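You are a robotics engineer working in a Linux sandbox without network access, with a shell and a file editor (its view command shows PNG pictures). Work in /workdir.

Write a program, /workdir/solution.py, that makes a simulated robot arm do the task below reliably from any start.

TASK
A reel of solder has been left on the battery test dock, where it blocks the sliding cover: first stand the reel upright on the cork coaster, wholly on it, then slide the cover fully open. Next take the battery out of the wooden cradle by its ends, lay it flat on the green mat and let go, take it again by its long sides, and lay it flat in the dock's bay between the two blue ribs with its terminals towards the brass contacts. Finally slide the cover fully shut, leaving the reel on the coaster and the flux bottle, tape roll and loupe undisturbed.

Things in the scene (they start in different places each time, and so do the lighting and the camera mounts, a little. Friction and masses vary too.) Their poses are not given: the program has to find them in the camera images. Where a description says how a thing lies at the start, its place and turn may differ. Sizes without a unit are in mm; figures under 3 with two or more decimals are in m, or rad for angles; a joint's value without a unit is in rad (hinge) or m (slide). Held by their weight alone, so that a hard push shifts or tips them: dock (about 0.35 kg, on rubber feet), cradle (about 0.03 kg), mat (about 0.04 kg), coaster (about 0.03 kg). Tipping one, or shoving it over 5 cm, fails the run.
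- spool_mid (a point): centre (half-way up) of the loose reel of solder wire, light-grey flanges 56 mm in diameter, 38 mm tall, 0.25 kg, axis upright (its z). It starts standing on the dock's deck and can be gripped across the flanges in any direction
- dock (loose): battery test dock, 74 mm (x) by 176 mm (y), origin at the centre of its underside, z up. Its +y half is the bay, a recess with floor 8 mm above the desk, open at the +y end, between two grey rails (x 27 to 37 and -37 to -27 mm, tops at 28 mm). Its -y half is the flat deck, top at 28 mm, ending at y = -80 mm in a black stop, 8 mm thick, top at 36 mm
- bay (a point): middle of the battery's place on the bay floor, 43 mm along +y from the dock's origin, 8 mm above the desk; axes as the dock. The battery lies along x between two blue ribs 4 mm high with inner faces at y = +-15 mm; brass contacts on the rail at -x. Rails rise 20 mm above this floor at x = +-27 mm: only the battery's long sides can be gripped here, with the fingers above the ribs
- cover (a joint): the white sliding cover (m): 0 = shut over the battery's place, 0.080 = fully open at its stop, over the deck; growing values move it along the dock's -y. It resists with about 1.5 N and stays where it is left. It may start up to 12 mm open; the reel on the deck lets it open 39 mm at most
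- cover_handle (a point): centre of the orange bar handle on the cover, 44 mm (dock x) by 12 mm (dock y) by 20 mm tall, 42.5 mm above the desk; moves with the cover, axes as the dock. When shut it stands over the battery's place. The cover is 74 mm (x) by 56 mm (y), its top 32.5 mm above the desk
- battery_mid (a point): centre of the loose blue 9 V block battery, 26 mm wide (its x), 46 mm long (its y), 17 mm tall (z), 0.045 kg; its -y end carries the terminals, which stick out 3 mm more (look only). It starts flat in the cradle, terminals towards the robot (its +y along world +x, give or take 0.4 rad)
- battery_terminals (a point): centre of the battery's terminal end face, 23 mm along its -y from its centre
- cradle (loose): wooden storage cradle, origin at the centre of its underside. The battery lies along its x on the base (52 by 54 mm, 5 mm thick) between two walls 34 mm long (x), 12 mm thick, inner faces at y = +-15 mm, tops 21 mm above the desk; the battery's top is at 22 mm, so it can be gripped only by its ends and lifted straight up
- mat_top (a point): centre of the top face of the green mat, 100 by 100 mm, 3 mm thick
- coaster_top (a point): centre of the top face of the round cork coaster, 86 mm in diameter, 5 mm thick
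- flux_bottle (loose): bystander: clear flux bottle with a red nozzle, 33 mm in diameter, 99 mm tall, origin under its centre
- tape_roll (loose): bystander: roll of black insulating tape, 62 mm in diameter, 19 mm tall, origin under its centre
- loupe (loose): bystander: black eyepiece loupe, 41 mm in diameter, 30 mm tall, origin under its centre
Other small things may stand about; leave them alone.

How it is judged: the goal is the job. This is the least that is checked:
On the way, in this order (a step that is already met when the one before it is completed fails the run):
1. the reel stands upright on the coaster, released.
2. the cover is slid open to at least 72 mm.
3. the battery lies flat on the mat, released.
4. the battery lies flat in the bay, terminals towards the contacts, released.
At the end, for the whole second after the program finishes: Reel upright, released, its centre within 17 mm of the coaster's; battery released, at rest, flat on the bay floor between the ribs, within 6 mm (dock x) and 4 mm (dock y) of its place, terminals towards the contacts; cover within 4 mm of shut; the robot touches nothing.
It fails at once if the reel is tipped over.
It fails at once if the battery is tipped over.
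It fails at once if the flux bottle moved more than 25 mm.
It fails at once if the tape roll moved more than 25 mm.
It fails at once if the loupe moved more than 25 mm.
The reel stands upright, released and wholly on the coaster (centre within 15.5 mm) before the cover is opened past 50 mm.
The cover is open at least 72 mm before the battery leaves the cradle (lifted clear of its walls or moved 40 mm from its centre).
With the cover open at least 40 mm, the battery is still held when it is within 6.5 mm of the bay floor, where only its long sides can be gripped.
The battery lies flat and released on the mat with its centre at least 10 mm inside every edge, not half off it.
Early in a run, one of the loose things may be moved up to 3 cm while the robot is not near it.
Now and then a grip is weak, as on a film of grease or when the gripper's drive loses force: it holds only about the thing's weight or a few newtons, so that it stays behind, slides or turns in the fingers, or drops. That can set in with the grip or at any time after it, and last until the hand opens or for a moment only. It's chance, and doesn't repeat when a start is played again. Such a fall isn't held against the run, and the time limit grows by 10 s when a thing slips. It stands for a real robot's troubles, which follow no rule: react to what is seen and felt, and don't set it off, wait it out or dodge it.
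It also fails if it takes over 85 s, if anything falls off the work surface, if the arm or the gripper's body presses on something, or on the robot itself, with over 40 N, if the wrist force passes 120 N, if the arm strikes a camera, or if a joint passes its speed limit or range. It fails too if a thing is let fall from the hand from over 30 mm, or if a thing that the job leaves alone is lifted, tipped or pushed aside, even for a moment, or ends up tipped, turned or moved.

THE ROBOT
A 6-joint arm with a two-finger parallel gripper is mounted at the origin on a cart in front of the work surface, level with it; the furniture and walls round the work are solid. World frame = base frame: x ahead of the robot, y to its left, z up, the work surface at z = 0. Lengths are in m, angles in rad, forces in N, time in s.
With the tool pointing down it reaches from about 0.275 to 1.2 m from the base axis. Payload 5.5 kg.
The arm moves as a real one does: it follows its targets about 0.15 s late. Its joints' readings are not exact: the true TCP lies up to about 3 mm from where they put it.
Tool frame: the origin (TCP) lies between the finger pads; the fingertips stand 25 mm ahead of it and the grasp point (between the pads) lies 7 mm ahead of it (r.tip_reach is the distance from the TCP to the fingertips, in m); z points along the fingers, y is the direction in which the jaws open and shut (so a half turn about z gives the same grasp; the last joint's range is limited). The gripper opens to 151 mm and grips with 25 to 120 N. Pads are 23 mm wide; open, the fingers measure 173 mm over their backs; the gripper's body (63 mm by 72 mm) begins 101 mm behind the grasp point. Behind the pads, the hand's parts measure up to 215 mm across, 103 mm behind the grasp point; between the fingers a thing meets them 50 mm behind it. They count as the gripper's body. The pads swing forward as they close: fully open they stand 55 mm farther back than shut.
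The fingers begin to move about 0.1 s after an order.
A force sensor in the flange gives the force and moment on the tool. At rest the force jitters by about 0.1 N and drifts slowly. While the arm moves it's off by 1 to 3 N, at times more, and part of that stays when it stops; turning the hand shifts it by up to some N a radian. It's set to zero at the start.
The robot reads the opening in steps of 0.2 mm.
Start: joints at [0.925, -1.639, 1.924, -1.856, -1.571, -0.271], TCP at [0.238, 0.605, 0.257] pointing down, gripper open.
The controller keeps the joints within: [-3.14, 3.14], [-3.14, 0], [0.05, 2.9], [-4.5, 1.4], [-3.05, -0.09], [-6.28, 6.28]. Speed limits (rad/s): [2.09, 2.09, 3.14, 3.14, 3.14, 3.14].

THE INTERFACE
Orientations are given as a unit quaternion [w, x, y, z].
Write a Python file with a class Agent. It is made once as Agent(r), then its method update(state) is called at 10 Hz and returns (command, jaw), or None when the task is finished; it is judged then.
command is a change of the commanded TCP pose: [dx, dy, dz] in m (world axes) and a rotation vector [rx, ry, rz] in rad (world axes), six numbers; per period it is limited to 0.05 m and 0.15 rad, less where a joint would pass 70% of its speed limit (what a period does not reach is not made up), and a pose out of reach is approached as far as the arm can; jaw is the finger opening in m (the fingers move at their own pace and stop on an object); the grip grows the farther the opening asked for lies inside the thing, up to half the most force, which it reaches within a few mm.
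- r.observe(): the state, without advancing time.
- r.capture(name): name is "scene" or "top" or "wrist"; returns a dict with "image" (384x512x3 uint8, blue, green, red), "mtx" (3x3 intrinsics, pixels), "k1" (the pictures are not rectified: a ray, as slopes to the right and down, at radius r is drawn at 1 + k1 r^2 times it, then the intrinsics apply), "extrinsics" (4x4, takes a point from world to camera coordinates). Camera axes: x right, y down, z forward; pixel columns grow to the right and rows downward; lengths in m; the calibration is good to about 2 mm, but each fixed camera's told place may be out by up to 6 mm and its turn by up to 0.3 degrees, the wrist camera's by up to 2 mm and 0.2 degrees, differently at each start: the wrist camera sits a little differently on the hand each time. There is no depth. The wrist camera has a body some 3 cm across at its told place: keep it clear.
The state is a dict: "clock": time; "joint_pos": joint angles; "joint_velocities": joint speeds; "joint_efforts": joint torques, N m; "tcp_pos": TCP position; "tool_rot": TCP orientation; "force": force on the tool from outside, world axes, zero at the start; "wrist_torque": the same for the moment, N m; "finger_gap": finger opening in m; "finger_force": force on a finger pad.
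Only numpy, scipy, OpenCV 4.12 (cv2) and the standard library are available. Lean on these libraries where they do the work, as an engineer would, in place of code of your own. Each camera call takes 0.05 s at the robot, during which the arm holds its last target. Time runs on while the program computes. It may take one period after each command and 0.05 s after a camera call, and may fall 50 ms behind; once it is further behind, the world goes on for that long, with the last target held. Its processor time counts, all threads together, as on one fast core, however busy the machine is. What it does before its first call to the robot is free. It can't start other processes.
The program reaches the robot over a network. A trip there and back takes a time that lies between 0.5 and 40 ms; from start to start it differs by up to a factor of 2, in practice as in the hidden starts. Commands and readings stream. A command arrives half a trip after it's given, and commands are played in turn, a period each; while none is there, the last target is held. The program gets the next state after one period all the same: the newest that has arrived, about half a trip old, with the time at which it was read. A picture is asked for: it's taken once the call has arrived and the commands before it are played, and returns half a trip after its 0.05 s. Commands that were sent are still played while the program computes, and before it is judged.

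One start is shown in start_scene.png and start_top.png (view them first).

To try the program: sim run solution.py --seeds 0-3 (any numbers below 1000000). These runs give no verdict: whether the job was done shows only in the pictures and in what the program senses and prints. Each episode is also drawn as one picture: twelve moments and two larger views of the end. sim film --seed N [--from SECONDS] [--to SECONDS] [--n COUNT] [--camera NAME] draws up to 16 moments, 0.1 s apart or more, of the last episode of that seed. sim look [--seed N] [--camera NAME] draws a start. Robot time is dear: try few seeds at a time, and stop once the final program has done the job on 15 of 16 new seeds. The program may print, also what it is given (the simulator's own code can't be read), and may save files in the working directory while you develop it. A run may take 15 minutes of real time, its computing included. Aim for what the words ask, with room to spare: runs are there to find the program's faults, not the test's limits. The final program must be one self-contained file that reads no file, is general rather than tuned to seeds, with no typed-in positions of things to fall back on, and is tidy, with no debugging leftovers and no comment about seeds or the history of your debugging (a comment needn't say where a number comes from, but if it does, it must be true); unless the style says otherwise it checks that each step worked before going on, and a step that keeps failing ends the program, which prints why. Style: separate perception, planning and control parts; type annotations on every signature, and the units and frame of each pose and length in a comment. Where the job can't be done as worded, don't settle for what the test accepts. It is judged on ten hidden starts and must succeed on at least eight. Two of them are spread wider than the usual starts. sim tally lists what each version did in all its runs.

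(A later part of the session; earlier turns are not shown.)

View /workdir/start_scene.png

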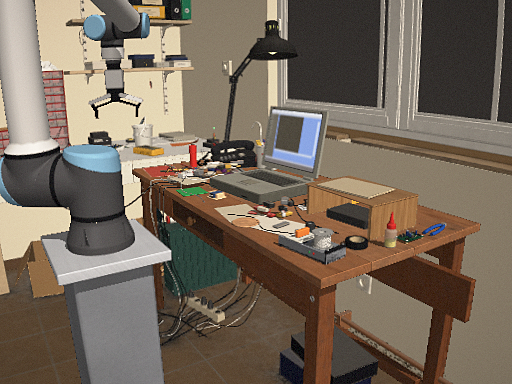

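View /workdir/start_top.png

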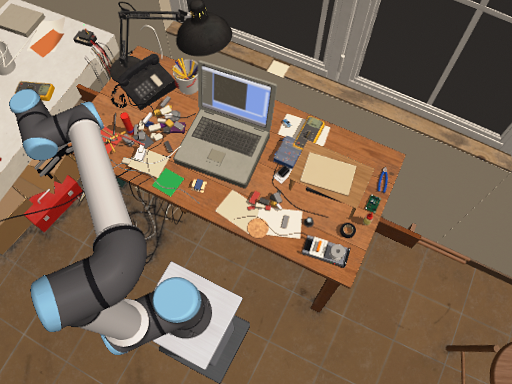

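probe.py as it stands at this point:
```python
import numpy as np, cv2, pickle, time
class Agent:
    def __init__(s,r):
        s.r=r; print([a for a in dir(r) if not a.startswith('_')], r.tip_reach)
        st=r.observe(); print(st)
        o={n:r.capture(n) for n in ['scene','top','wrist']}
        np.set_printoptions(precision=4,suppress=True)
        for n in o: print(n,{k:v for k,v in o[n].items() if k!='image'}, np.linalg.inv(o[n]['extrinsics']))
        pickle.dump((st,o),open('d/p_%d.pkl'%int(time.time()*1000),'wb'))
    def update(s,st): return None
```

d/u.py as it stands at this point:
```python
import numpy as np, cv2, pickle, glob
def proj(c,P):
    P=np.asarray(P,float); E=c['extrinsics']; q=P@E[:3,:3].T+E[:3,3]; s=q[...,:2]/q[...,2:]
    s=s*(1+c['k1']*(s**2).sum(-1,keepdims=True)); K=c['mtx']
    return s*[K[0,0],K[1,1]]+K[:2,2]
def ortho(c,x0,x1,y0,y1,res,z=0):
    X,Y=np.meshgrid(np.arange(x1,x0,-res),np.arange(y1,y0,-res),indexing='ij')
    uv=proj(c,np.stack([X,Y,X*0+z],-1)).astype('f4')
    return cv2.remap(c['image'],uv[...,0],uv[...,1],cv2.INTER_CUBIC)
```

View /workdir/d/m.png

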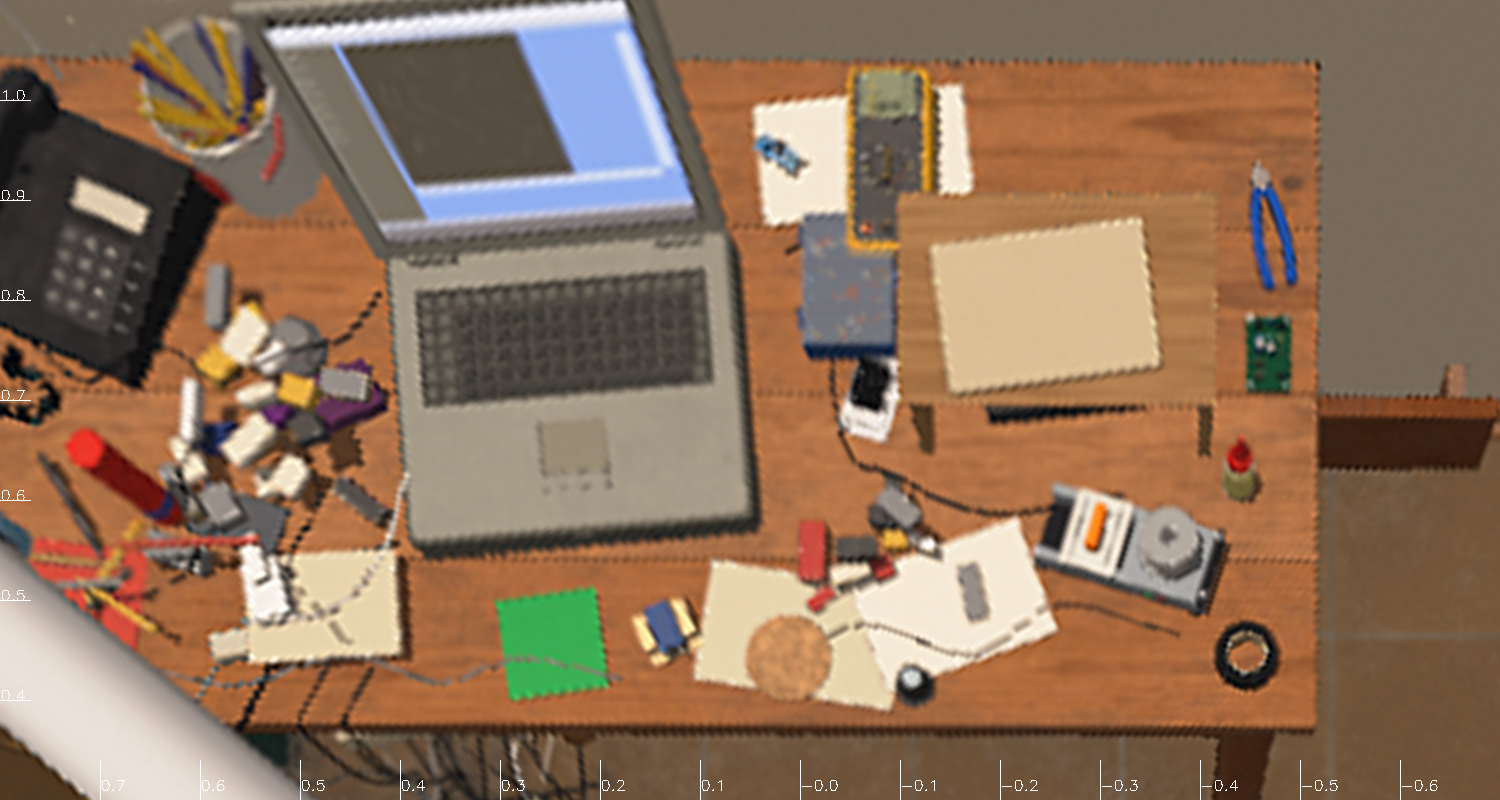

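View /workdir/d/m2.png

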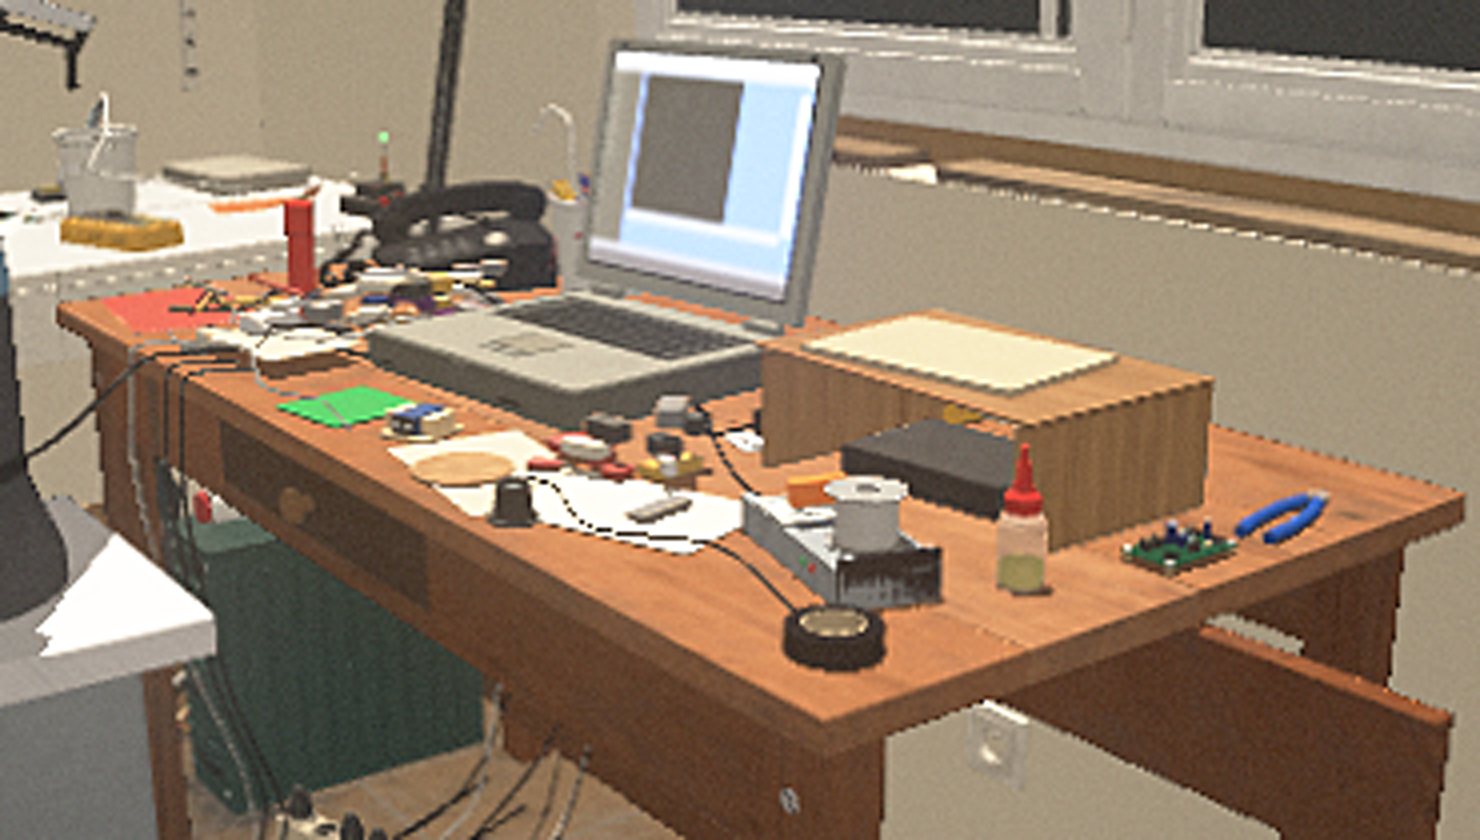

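```bash
cd /workdir; cat > probe.py <<'E'
import numpy as np, cv2, pickle, time
from scipy.spatial.transform import Rotation as R
def down(h): return R.from_euler('z',h)*R.from_euler('x',np.pi)
class Agent:
    def __init__(s,r):
        s.r=r; s.st=r.observe(); s.p=s.st['tcp_pos'].copy(); s.R=R.from_quat(s.st['tool_rot'],scalar_first=True); s.jaw=.15
        s.g=s.run(); s.log=[]; s.im=[]
    def step(s,p,Rr):
        c=np.r_[p-s.p,(Rr*s.R.inv()).as_rotvec()]; s.p=np.array(p); s.R=Rr
        yield c,s.jaw
    def wait(s,n):
        for i in range(n): yield from s.step(s.p,s.R)
    def move(s,p,h,v=.3):
        p=np.array(p);p0=s.p.copy();R0=s.R;w=(down(h)*R0.inv()).as_rotvec()
        n=int(max(np.linalg.norm(p-p0)/v*1.5,np.linalg.norm(w)/1.*1.5,.5)*10)+1
        for i in range(1,n+1):
            t=i/n;t=t*t*(3-2*t); yield from s.step(p0+(p-p0)*t,R.from_rotvec(w*t)*R0)
    def snap(s,n):
        yield from s.wait(4)
        s.im.append((n,s.st,s.r.capture('wrist'))); print(n,s.st['clock'],s.st['tcp_pos']-s.p,s.st['joint_pos'].round(2))
    def run(s):
        yield from s.move([.455,.17,.16],np.pi/2); yield from s.snap('mat')
        yield from s.move([.47,.07,.09],np.pi/2); yield from s.snap('cradle')
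        yield from s.move([.40,.135,.09],0); yield from s.snap('cradle2')
        yield from s.move([.39,.01,.14],0); yield from s.snap('coaster')
        yield from s.move([.49,-.33,.16],0); yield from s.snap('dock')
        yield from s.move([.51,-.33,.10],0); yield from s.snap('dock2')
        s.jaw=.04
        yield from s.wait(12); yield from s.snap('dock3')
        yield from s.move([.42,-.29,.10],0)
        for j in [0,.012,.026,.046,.056,.08]:
            s.jaw=j
            yield from s.move([.42,-.29,.032 if j<.05 else .028],0); yield from s.wait(6 if j==0 else 2); yield from s.snap('j%g'%j)
            f0=s.st['force'][2]; L=[]
            while s.st['force'][2]-f0<4 and s.p[2]>0:
                yield from s.step(s.p-[0,0,.0007],s.R); L.append((round(s.p[2]*1e3,1),round(s.st['tcp_pos'][2]*1e3,2),round(s.st['force'][2]-f0,1)))
            for i in range(3):
                yield from s.wait(1); L.append((round(s.p[2]*1e3,1),round(s.st['tcp_pos'][2]*1e3,2),round(s.st['force'][2]-f0,1)))
            print(j,s.st['finger_gap'],np.array(L[-7:]).tolist())
            yield from s.move([.42,-.29,.032],0)
        pickle.dump((s.im,s.log),open('d/probe.pkl','wb'))
    def update(s,st):
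        s.st=st; s.log.append((st,s.p.copy(),s.jaw)); return next(s.g,None)
E
sim run probe.py --seeds 0; cd d; python3 -c "
from u import *
im,log=pickle.load(open('probe.pkl','rb'))
I=[cv2.resize(i[2]['image'],None,fx=1.5,fy=1.5,interpolation=cv2.INTER_CUBIC) for i in im]
cv2.imwrite('m.png',np.vstack([np.hstack(I[0:2]),np.hstack(I[2:4])]))
cv2.imwrite('m2.png',np.vstack([np.hstack(I[4:6]),np.hstack([I[6],I[9]])]))
"
```

View /workdir/d/m.png

View /workdir/d/m2.png

```text
seed 0: ran (36.56 s)
  peaks (forces smoothed over 0.04 s; joint_speed as a share of its limit): {'wrist_N': 84.0, 'joint_speed': 0.33}
  printed:
    mat 2.8917 [-2.51397637e-05  3.83696499e-05 -2.06529541e-06] [-0.01 -1.89  2.3  -1.98 -1.57 -1.58]
    cradle 4.0667 [-3.95724272e-05  1.03076747e-04  4.83974584e-05] [-0.23 -1.83  2.4  -2.14 -1.57 -1.8 ]
    cradle2 6.95 [5.00187472e-06 1.13390677e-06 2.91763462e-06] [-0.1  -1.96  2.48 -2.09 -1.57 -0.1 ]
    coaster 8.1333 [ 3.99528193e-05  1.03955759e-04 -4.55007901e-05] [-0.44 -2.09  2.45 -1.92 -1.57 -0.44]
    dock 10.4083 [-2.14665544e-05  5.76830258e-05 -1.19069380e-05] [-0.89 -1.68  2.14 -2.04 -1.57 -0.89]
    dock2 11.4917 [-4.37582235e-05  2.80288573e-05  5.05408134e-05] [-0.86 -1.59  2.18 -2.16 -1.57 -0.86]
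    dock3 13.1667 [1.22054872e-06 3.37698192e-06 3.80630325e-06] [-0.86 -1.59  2.18 -2.16 -1.57 -0.86]
    j0 15.45 [9.34453303e-08 3.41304288e-06 1.92699339e-06] [-0.95 -1.67  2.41 -2.31 -1.57 -0.95]
    0 0.0 [[27.1, 28.29, 0.1], [26.4, 27.59, 0.5], [25.7, 26.89, 0.4], [25.0, 26.48, 27.8], [25.0, 26.34, 54.6], [25.0, 26.31, 62.9], [25.0, 26.31, 64.1]]
    j0.012 18.6333 [-5.31729644e-07  1.16584225e-05  1.30809187e-07] [-0.95 -1.67  2.41 -2.31 -1.57 -0.95]
    0.012 0.011951999999999999 [[27.1, 28.29, 0.7], [26.4, 27.59, 1.0], [25.7, 26.89, 1.0], [25.0, 26.28, 18.3], [25.0, 26.14, 44.8], [25.0, 26.1, 53.1], [25.0, 26.11, 54.5]]
    j0.026 21.8083 [8.69227677e-06 2.06641102e-06 8.76283290e-06] [-0.95 -1.67  2.41 -2.31 -1.57 -0.95]
    0.026 0.026144999999999998 [[25.7, 26.9, 0.1], [25.0, 26.2, 0.5], [24.3, 25.49, 2.9], [23.6, 25.28, 39.0], [23.6, 25.14, 65.4], [23.6, 25.11, 73.8], [23.6, 25.11, 75.0]]
    j0.046 25.1917 [4.48885368e-06 3.02750080e-06 6.68145687e-06] [-0.95 -1.67  2.41 -2.31 -1.57 -0.95]
    0.046 0.046064999999999995 [[23.6, 24.8, 0.6], [22.9, 24.09, 0.6], [22.2, 23.39, 0.5], [21.5, 22.95, 26.8], [21.5, 22.81, 54.3], [21.5, 22.77, 62.6], [21.5, 22.77, 64.0]]
    j0.056 28.875 [-3.04513182e-06  1.30780614e-05 -7.50071235e-07] [-0.95 -1.67  2.41 -2.32 -1.57 -0.95]
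    0.056 0.056025 [[21.7, 22.9, -0.2], [21.0, 22.19, -0.0], [20.3, 21.5, 0.1], [19.6, 21.18, 34.6], [19.6, 21.04, 61.6], [19.6, 21.0, 70.2], [19.6, 21.0, 71.8]]
    j0.08 32.25 [1.98735828e-06 6.55054537e-07 7.53676151e-06] [-0.95 -1.67  2.41 -2.32 -1.57 -0.95]
    0.08 0.080178 [[16.1, 17.3, 0.2], [15.4, 16.59, 0.1], [14.7, 15.9, -0.0], [14.0, 15.45, 27.3], [14.0, 15.3, 55.7], [14.0, 15.25, 64.5], [14.0, 15.25, 66.1]]
seed 0 drawn, picture: /workdir/pics/film_2_0.png
1 run
```

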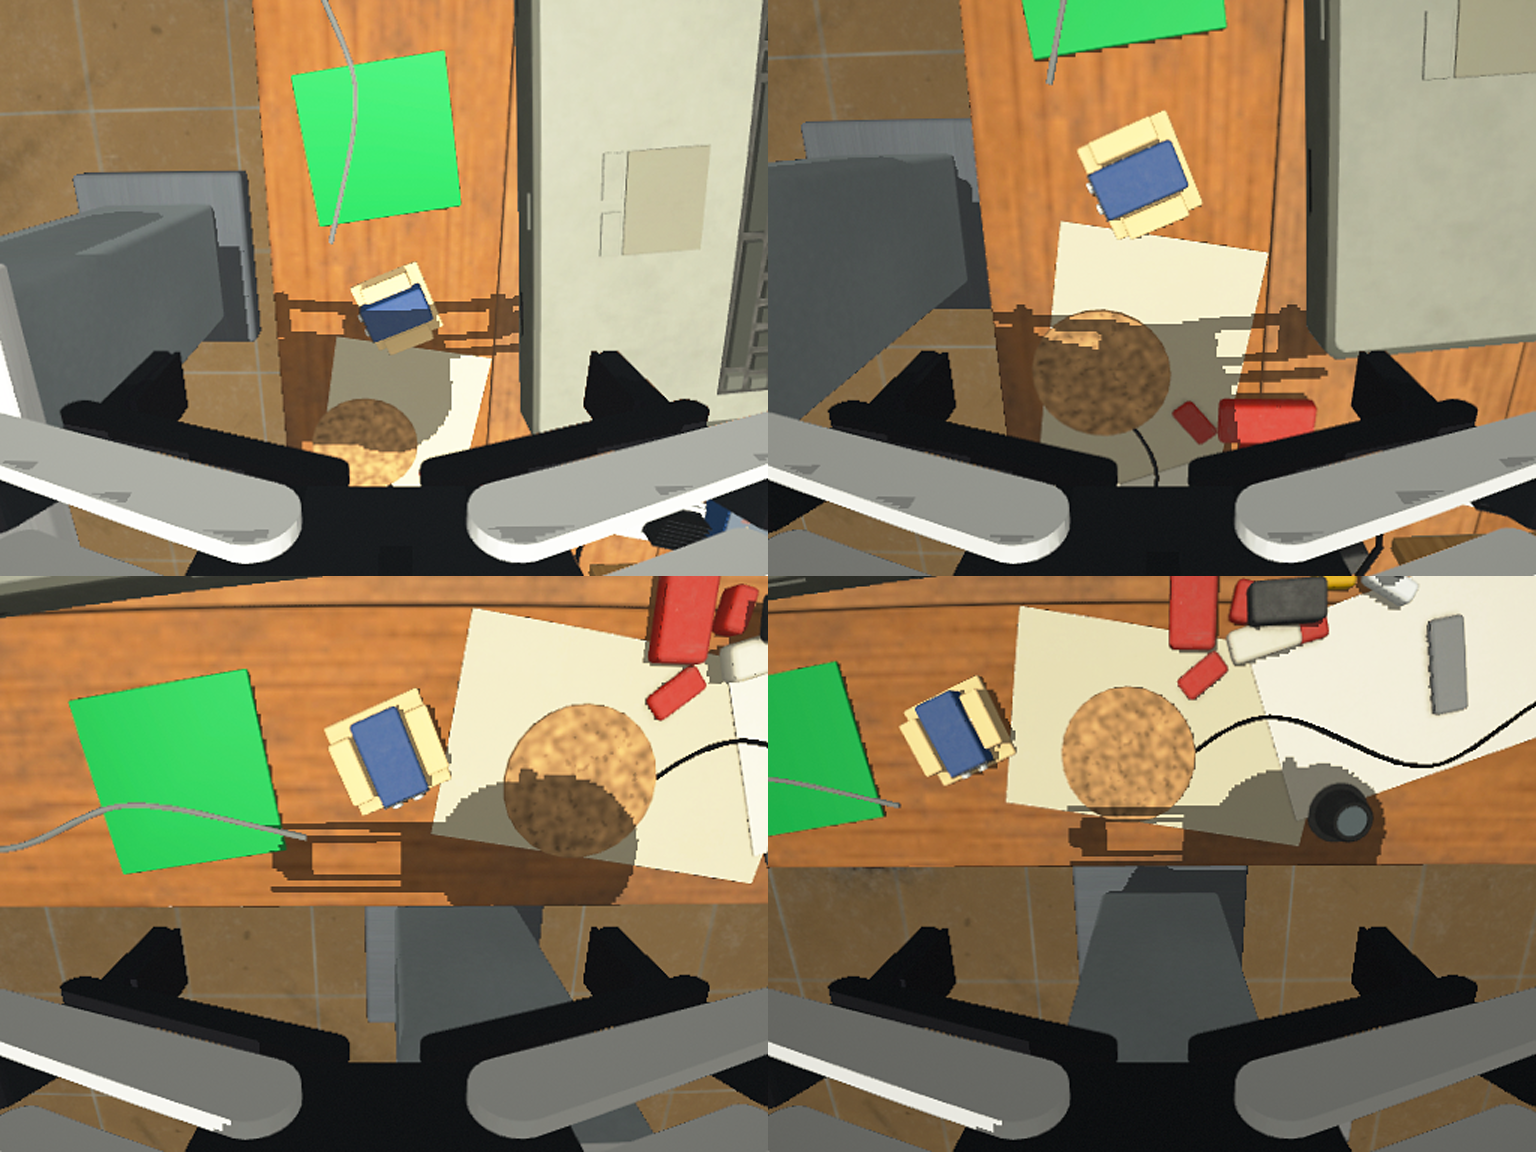

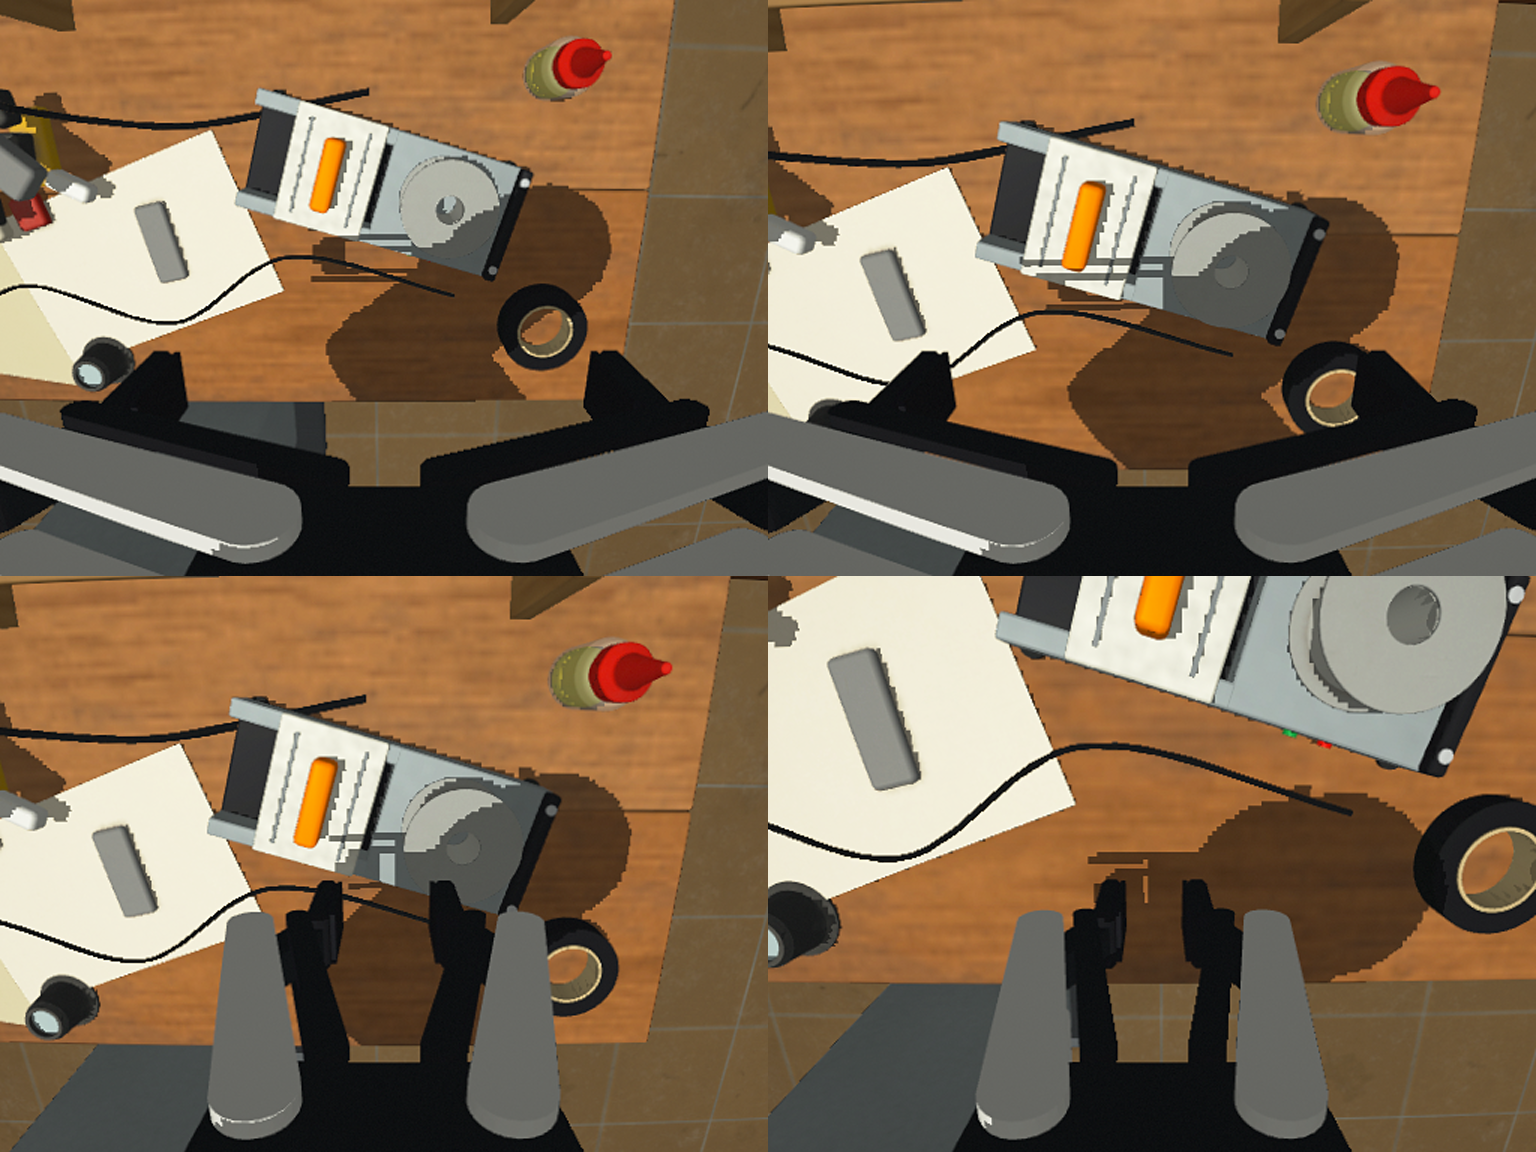

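```bash
cd /workdir; mkdir -p d/look; for s in $(seq 1 32); do f=$(sim look --seed $s --camera top | awk '{print $2}'); mv $f d/look/$s.png; done; cd d; python3 -c "
from u import *
st,o=pickle.load(open(glob.glob('p_*')[0],'rb'))
I=[]
for s in range(1,33):
    c=dict(o['top']); c['image']=cv2.imread(f'look/{s}.png'); a=ortho(c,.33,.73,-.56,.48,.002); cv2.putText(a,str(s),(0,195),0,.6,(255,255,255)); I.append(a)
I.append(a*0)
cv2.imwrite('m.png',np.vstack([np.hstack(I[i:i+3]) for i in range(0,18,3)]))
cv2.imwrite('m2.png',np.vstack([np.hstack(I[i:i+3]) for i in range(18,33,3)]))
"
```

View /workdir/d/m.png

View /workdir/d/m2.png

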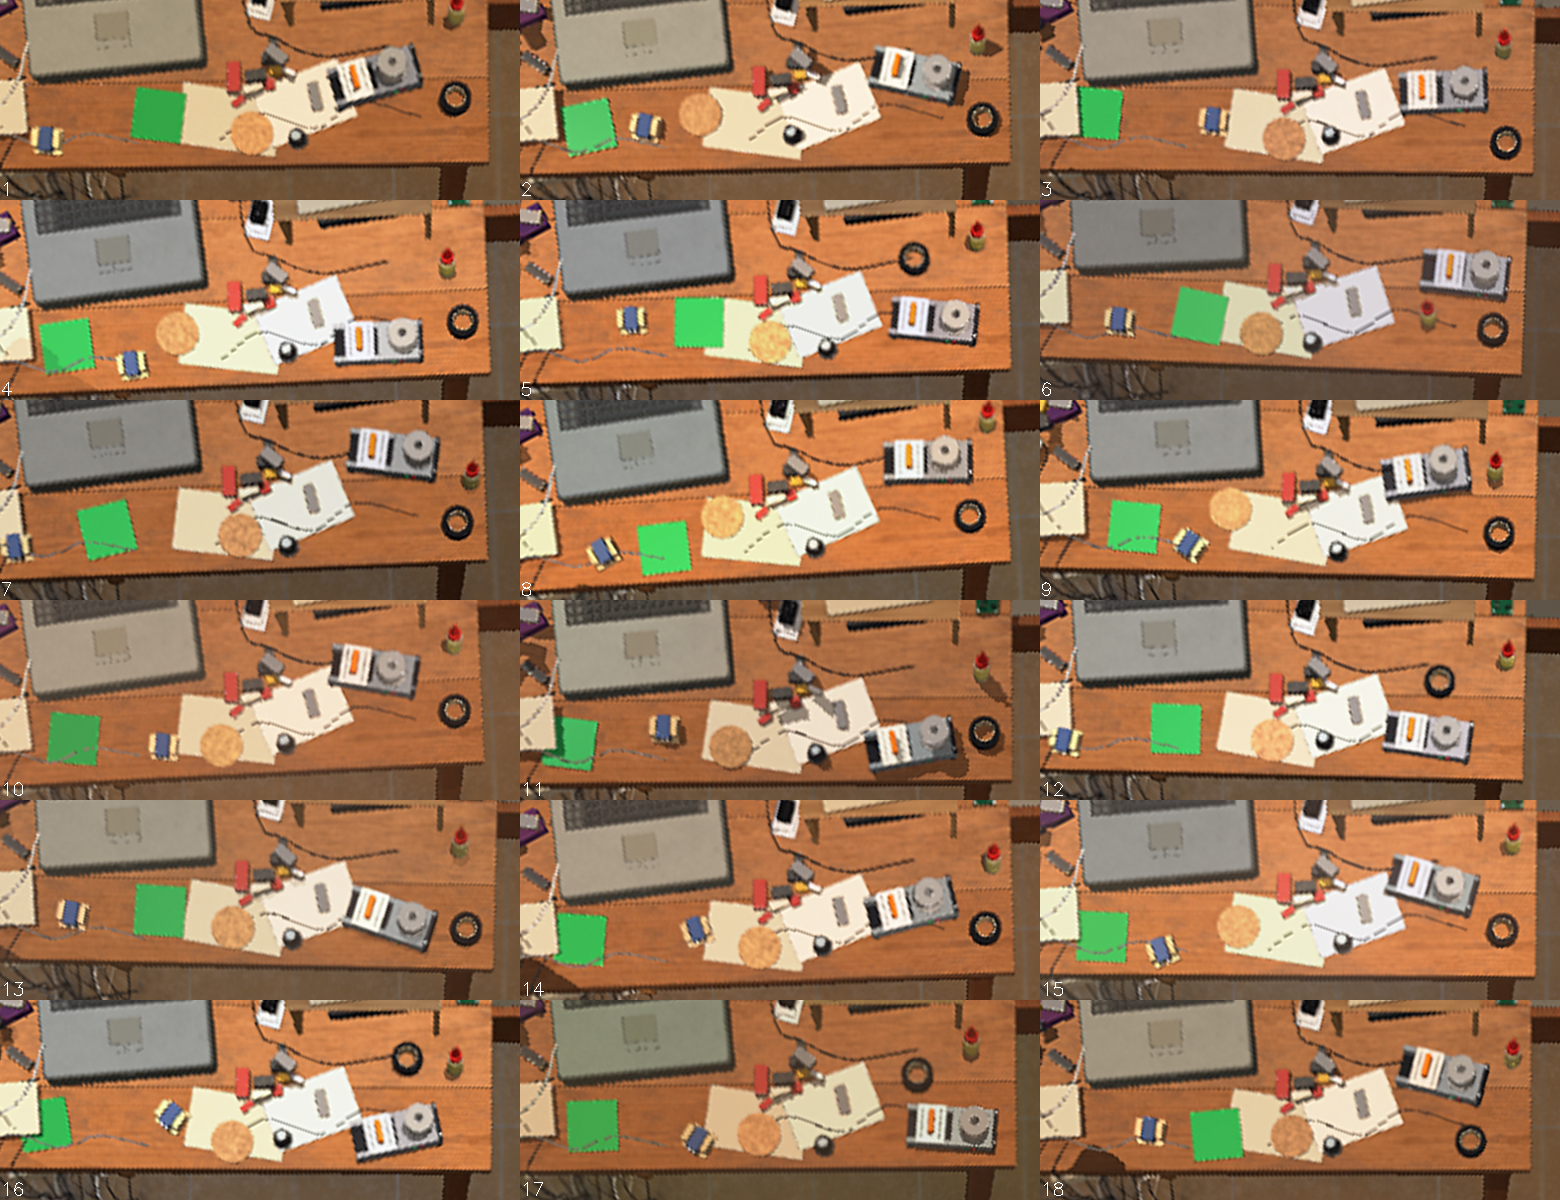

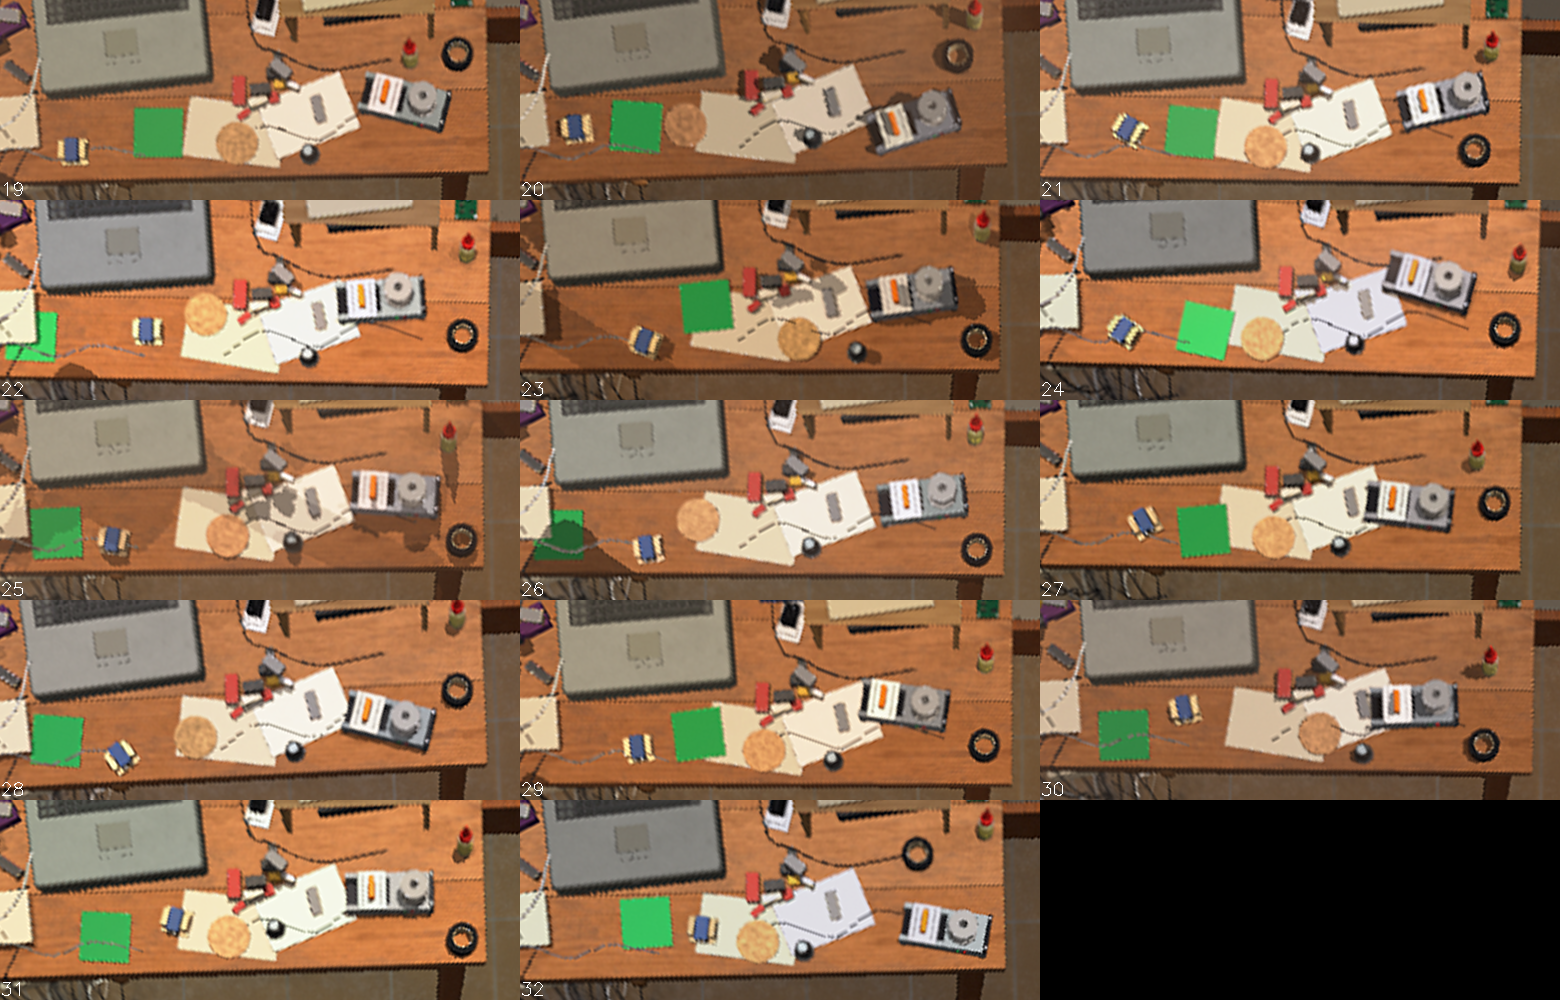

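```bash
cd /workdir/d; python3 -c "
from u import *
im,log=pickle.load(open('probe.pkl','rb'))
a=ortho(im[2][2],.42,.52,.085,.185,.0002,.022);b=ortho(im[1][2],.42,.52,.085,.185,.0002,.022);c=ortho(im[3][2],.395,.495,-.04,.06,.0002,.005)
d=ortho(im[4][2],.47,.62,-.49,-.19,.0002,.028)
print(a.shape,b.shape,c.shape,d.shape)
cv2.imwrite('m.png',np.vstack([np.hstack([x[:500,:500] for x in (a,b,c)]),d[:,:1500]]))
st,o=pickle.load(open(glob.glob('p_*')[0],'rb'))
def ray(c,u):
    s=(np.array(u)-c['mtx'][:2,2])/c['mtx'][0,0]; x=s.copy()
    for i in range(9): x=s/(1+c['k1']*x@x)
    T=np.linalg.inv(c['extrinsics']); return T[:3,3],T[:3,:3]@np.r_[x,1]
def tri(*L):
    A=np.zeros((3,3));b=np.zeros(3)
    for c,u in L:
        p,d=ray(c,u);d/=np.linalg.norm(d);M=np.eye(3)-np.outer(d,d);A+=M;b+=M@p
    return np.linalg.solve(A,b)
cv2.imwrite('m2.png',cv2.resize(np.hstack([o['scene']['image'],o['top']['image']]),None,fx=1.5,fy=1.5))
for i in (2,4):
  I=im[i][2]['image']; print(I[60:64,20:26,1], I[240:280:8,118:130,1])
print([ (l[0]['clock'],round(l[0]['finger_gap'],4)) for l in log[108:125]])
"
```

View /workdir/d/m.png

View /workdir/d/m2.png

```text
(501, 500, 3) (501, 500, 3) (500, 500, 3) (751, 1500, 3)
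[[131 132 132 129 129 129]
 [129 129 129 128 129 129]
 [129 129 129 128 127 129]
 [130 128 126 126 126 127]] [[ 16  14   7  83 109 103 103 103 102 101 100 100]
 [ 18  18  17  11  85 110 101 101 101  98  99  98]
 [ 14  17  18  16  10  84 113 105 102 101 101 101]
 [ 15  19  15  19  14  11  83 114 105 101  99  98]
 [ 16  19  16  18  16   9  60 102 109 103 101  99]]
[[123 122 122 121 120 117]
 [123 124 123 122 119 118]
 [126 126 125 124 123 120]
 [126 124 125 124 119 115]] [[ 14  10  40  97 118 114 114 113 113 114 113 116]
 [ 13  16  11  19  85 113 108 108 110 111 114 114]
 [ 12  15  14  11   7  83 114 110 110 111 107 108]
 [ 12  14  14  12  10  10  58  97 105 102 103 103]
 [ 11  14  11  13  14  12  33  64  75  73  73  73]]
[(11.1917, 0.1499), (11.2917, 0.1499), (11.3917, 0.1499), (11.4917, 0.1499), (11.6667, 0.1499), (11.7667, 0.1427), (11.8667, 0.1292), (11.9667, 0.1125), (12.0667, 0.0929), (12.1667, 0.0757), (12.2667, 0.0598), (12.3667, 0.0438), (12.4667, 0.0401), (12.5667, 0.0401), (12.6667, 0.0401), (12.7667, 0.0401), (12.8667, 0.0401)]
```

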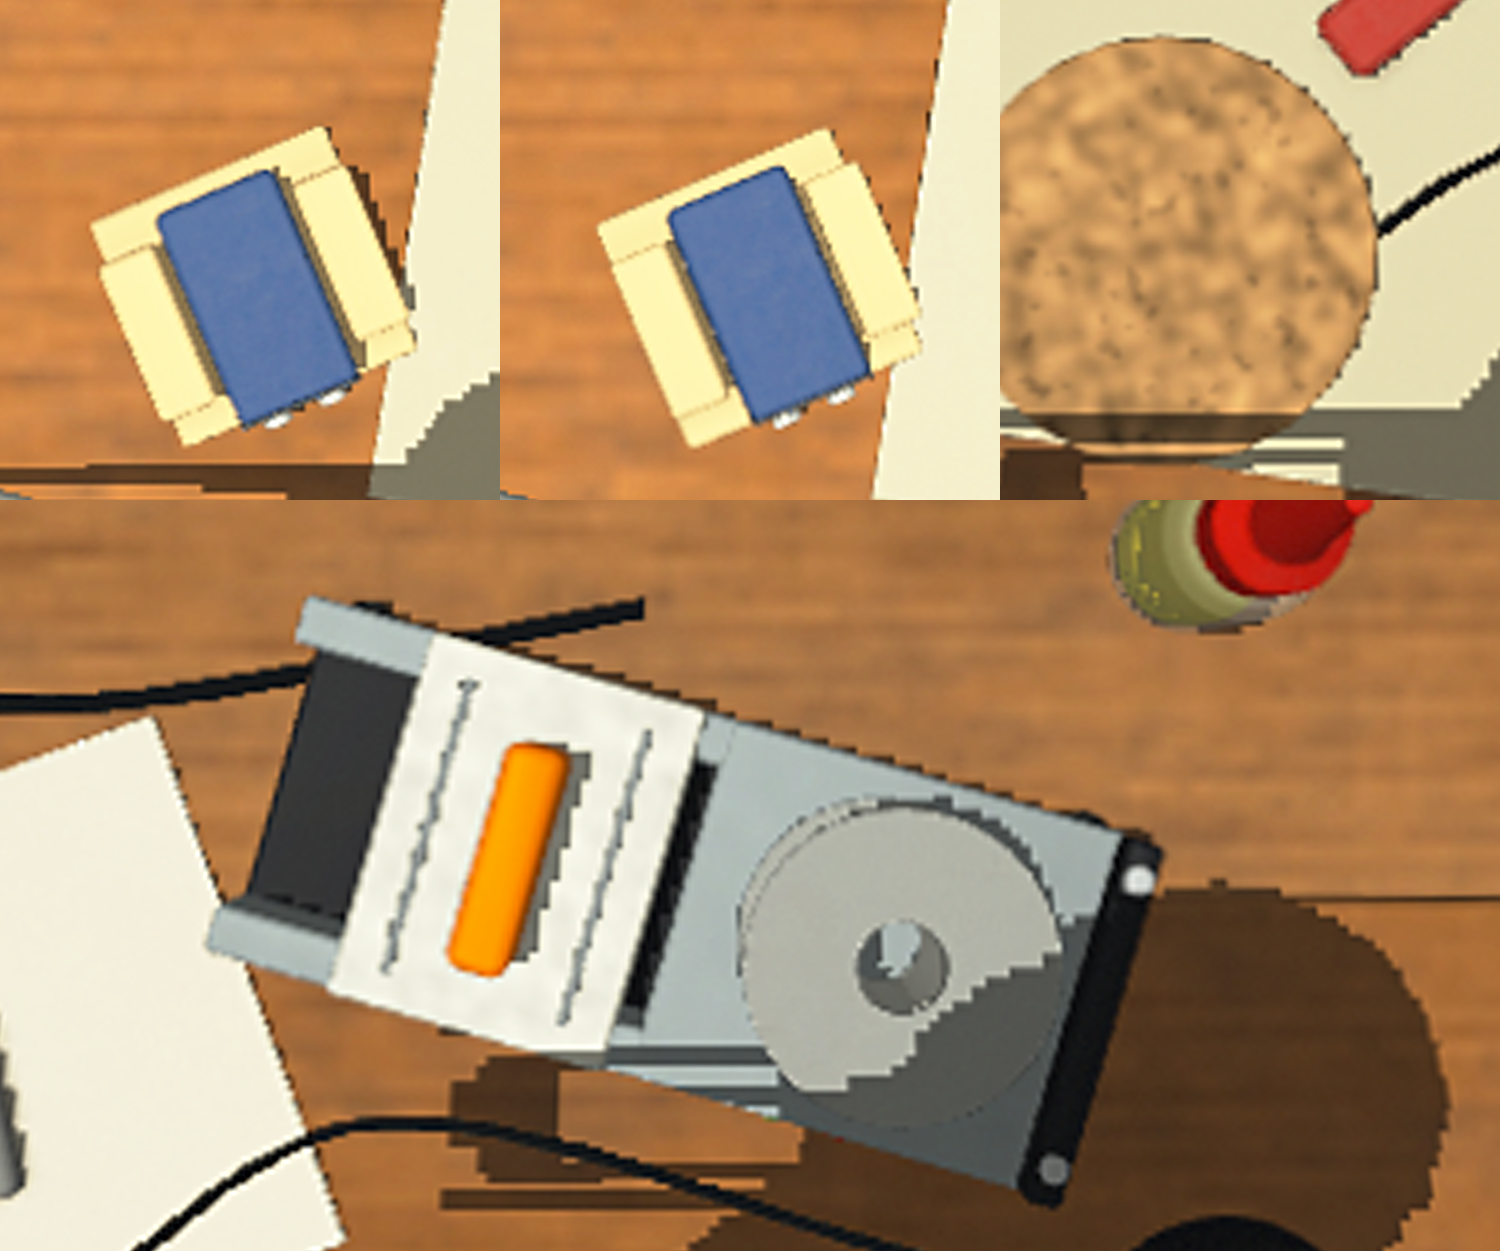

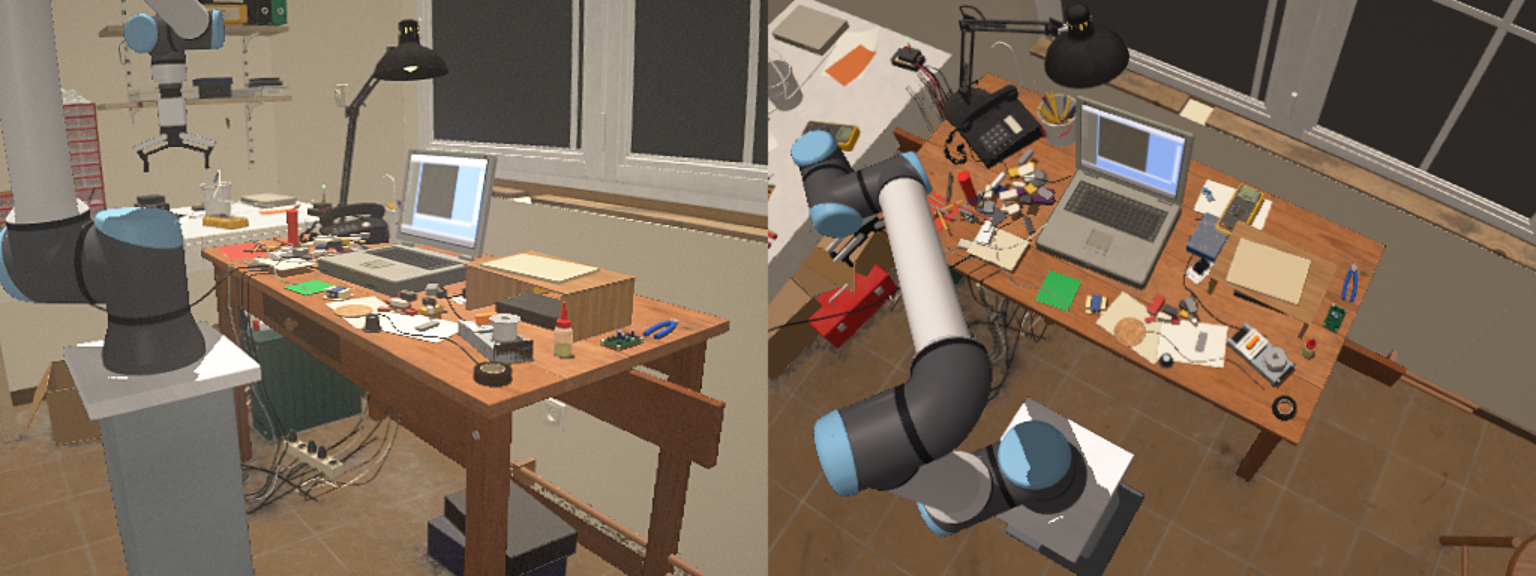

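```bash
cd /workdir/d; cat >> u.py <<'E'
def ray(c,u):
    s=(np.array(u)-c['mtx'][:2,2])/c['mtx'][0,0]; x=s.copy()
    for i in range(9): x=s/(1+c['k1']*x@x)
    T=np.linalg.inv(c['extrinsics']); return T[:3,3],T[:3,:3]@np.r_[x,1]
def tri(*L):
    A=np.zeros((3,3));b=np.zeros(3)
    for c,u in L:
        p,d=ray(c,u);d/=np.linalg.norm(d);M=np.eye(3)-np.outer(d,d);A+=M;b+=M@p
    return np.linalg.solve(A,b)
E
python3 -c "
from u import *
st,o=pickle.load(open(glob.glob('p_*')[0],'rb'))
S=o['scene'];T=o['top']
t=lambda u,v:((u-768)/1.5,v/1.5); s=lambda u,v:(u/1.5,v/1.5); z=lambda u,v:(120+u/4,90+v/4)
print('lamp',tri((S,s(412,68)),(T,t(1087,58))))
print('shelf fr',tri((S,z(1025,422)),(T,t(1304,324))), 'shelf fl',tri((S,z(765,342)),(T,t(1209,277))))
print('heap',tri((S,z(675,400)),(T,t(1190,301))))
print('laptop',tri((S,z(590,392)),(T,t(1149,287))))
print('red',tri((S,z(299,200)),(T,t(964,175))))
im,log=pickle.load(open('probe.pkl','rb'))
from scipy.spatial.transform import Rotation as R
for n,st,c in im[:6]:
    M=np.eye(4);M[:3,:3]=R.from_quat(st['tool_rot'],scalar_first=True).as_matrix();M[:3,3]=st['tcp_pos']
    print((np.linalg.inv(M)@np.linalg.inv(c['extrinsics']))[:3].round(5).tolist())
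I=im[4][2]['image']
for n,(u,v) in dict(handle=(219,117),wood=(300,50),woodsh=(260,240),cover=(200,110),deck=(263,110),reel=(285,125),floor=(180,105),paper=(130,130),red=(378,50),reelsh=(315,158)).items(): print(n,I[v,u])
I=im[2][2]['image']
for n,(u,v) in dict(bat=(258,120),cradle=(232,125),mat=(120,100),cork=(390,105),corksh=(380,160),paper=(340,70)).items(): print(n,I[v,u])
print(im[0][2]['image'][212,265])
for l in log[:30]: print(round(l[0]['clock'],2),(l[0]['tcp_pos']-l[1]).round(4),l[0]['force'].round(1))
"
```

```text
lamp [0.81501159 0.31423964 0.53495588]
shelf fr [ 0.64294173 -0.40262854  0.10090217] shelf fl [ 0.6435884  -0.12444112  0.10636694]
heap [ 0.57178583 -0.10399039  0.06718312]
laptop [0.56681387 0.01504955 0.04905407]
red [0.58664707 0.62214753 0.14268797]
[[-0.00025, -0.94619, -0.3236, 0.08704], [1.0, -9e-05, -0.00053, 0.00091], [0.00047, -0.3236, 0.94619, -0.19828]]
[[-0.00025, -0.94619, -0.32361, 0.08702], [1.0, -9e-05, -0.00052, 0.00091], [0.00046, -0.32361, 0.94619, -0.19826]]
[[-0.00034, -0.94619, -0.3236, 0.08705], [1.0, -0.00016, -0.00057, 0.00091], [0.00049, -0.3236, 0.94619, -0.19828]]
[[-0.00024, -0.94619, -0.32361, 0.08704], [1.0, -6e-05, -0.00055, 0.00093], [0.0005, -0.32361, 0.94619, -0.19829]]
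[[-0.00027, -0.94619, -0.3236, 0.08706], [1.0, -9e-05, -0.00055, 0.00092], [0.00049, -0.3236, 0.94619, -0.19828]]
[[-0.00028, -0.9462, -0.32359, 0.08706], [1.0, -0.00011, -0.00054, 0.00091], [0.00048, -0.32359, 0.9462, -0.19826]]
handle [  0 155 253]
wood [ 62 109 164]
woodsh [27 49 75]
cover [151 154 146]
deck [182 187 175]
reel [169 181 178]
floor [53 54 53]
paper [221 240 244]
red [ 18  29 209]
reelsh [79 84 84]
bat [167 119  89]
cradle [179 246 254]
mat [100 218  59]
cork [105 172 225]
corksh [ 54  84 112]
paper [203 238 245]
[97 72 55]
0.0 [0. 0. 0.] [0. 0. 0.]
0.09 [-0.0009  0.002   0.0005] [-0.2  0.1  0.3]
0.19 [-0.0034  0.0068  0.0015] [-0.8  1.1  0.3]
0.29 [-0.0062  0.0126  0.0028] [-0.4  0.2 -0.2]
0.39 [-0.009   0.0182  0.0041] [-1.6  0.9  0.9]
0.49 [-0.0115  0.0233  0.0052] [-0.6  1.4  0.3]
0.59 [-0.0137  0.0279  0.0063] [-2.1  1.4 -1. ]
0.69 [-0.0156  0.0319  0.0072] [-2.1  1.5 -0. ]
0.79 [-0.0173  0.0353  0.008 ] [-1.7  1.5 -0.7]
0.89 [-0.0186  0.0382  0.0087] [-1.8  0.2 -1.4]
0.99 [-0.0197  0.0406  0.0092] [-1.4  1.3 -0.7]
1.09 [-0.0205  0.0423  0.0096] [-1.9  0.8 -0. ]
1.19 [-0.021   0.0435  0.0099] [-1.5  0.7 -0.2]
1.29 [-0.0213  0.0441  0.01  ] [-3.4 -0.1 -0.1]
1.39 [-0.0213  0.0442  0.01  ] [-2.3  1.7 -0.7]
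1.49 [-0.021   0.0437  0.0098] [-1.8  1.2  0.1]
1.59 [-0.0205  0.0427  0.0096] [-3.1  1.6  0.5]
1.69 [-0.0197  0.041   0.0092] [-3.  -0.3 -0.8]
1.79 [-0.0187  0.0388  0.0087] [-4.1  0.7 -0.8]
1.89 [-0.0173  0.036   0.008 ] [-1.8  0.4  0.1]
1.99 [-0.0158  0.0327  0.0073] [-3.   0.5 -0.2]
2.09 [-0.0139  0.0287  0.0064] [-3.4  0.2 -0.5]
2.19 [-0.0117  0.0242  0.0054] [-4.1 -0.2 -0.3]
2.29 [-0.0093  0.0191  0.0042] [-3.2  0.5  0.1]
2.39 [-0.0065  0.0134  0.003 ] [-4.1 -0.8 -0.9]
2.49 [-0.0035  0.0072  0.0016] [-4.3 -0.7 -1.1]
2.59 [-0.0012  0.0025  0.0005] [-4.  -0.2 -0.2]
2.69 [-0.0003  0.0007  0.0001] [-4.1  0.2 -0.3]
2.79 [-0.0001  0.0002  0.    ] [-4.1  0.5 -0.4]
2.89 [-0.  0. -0.] [-4.2  0.  -0.3]
```

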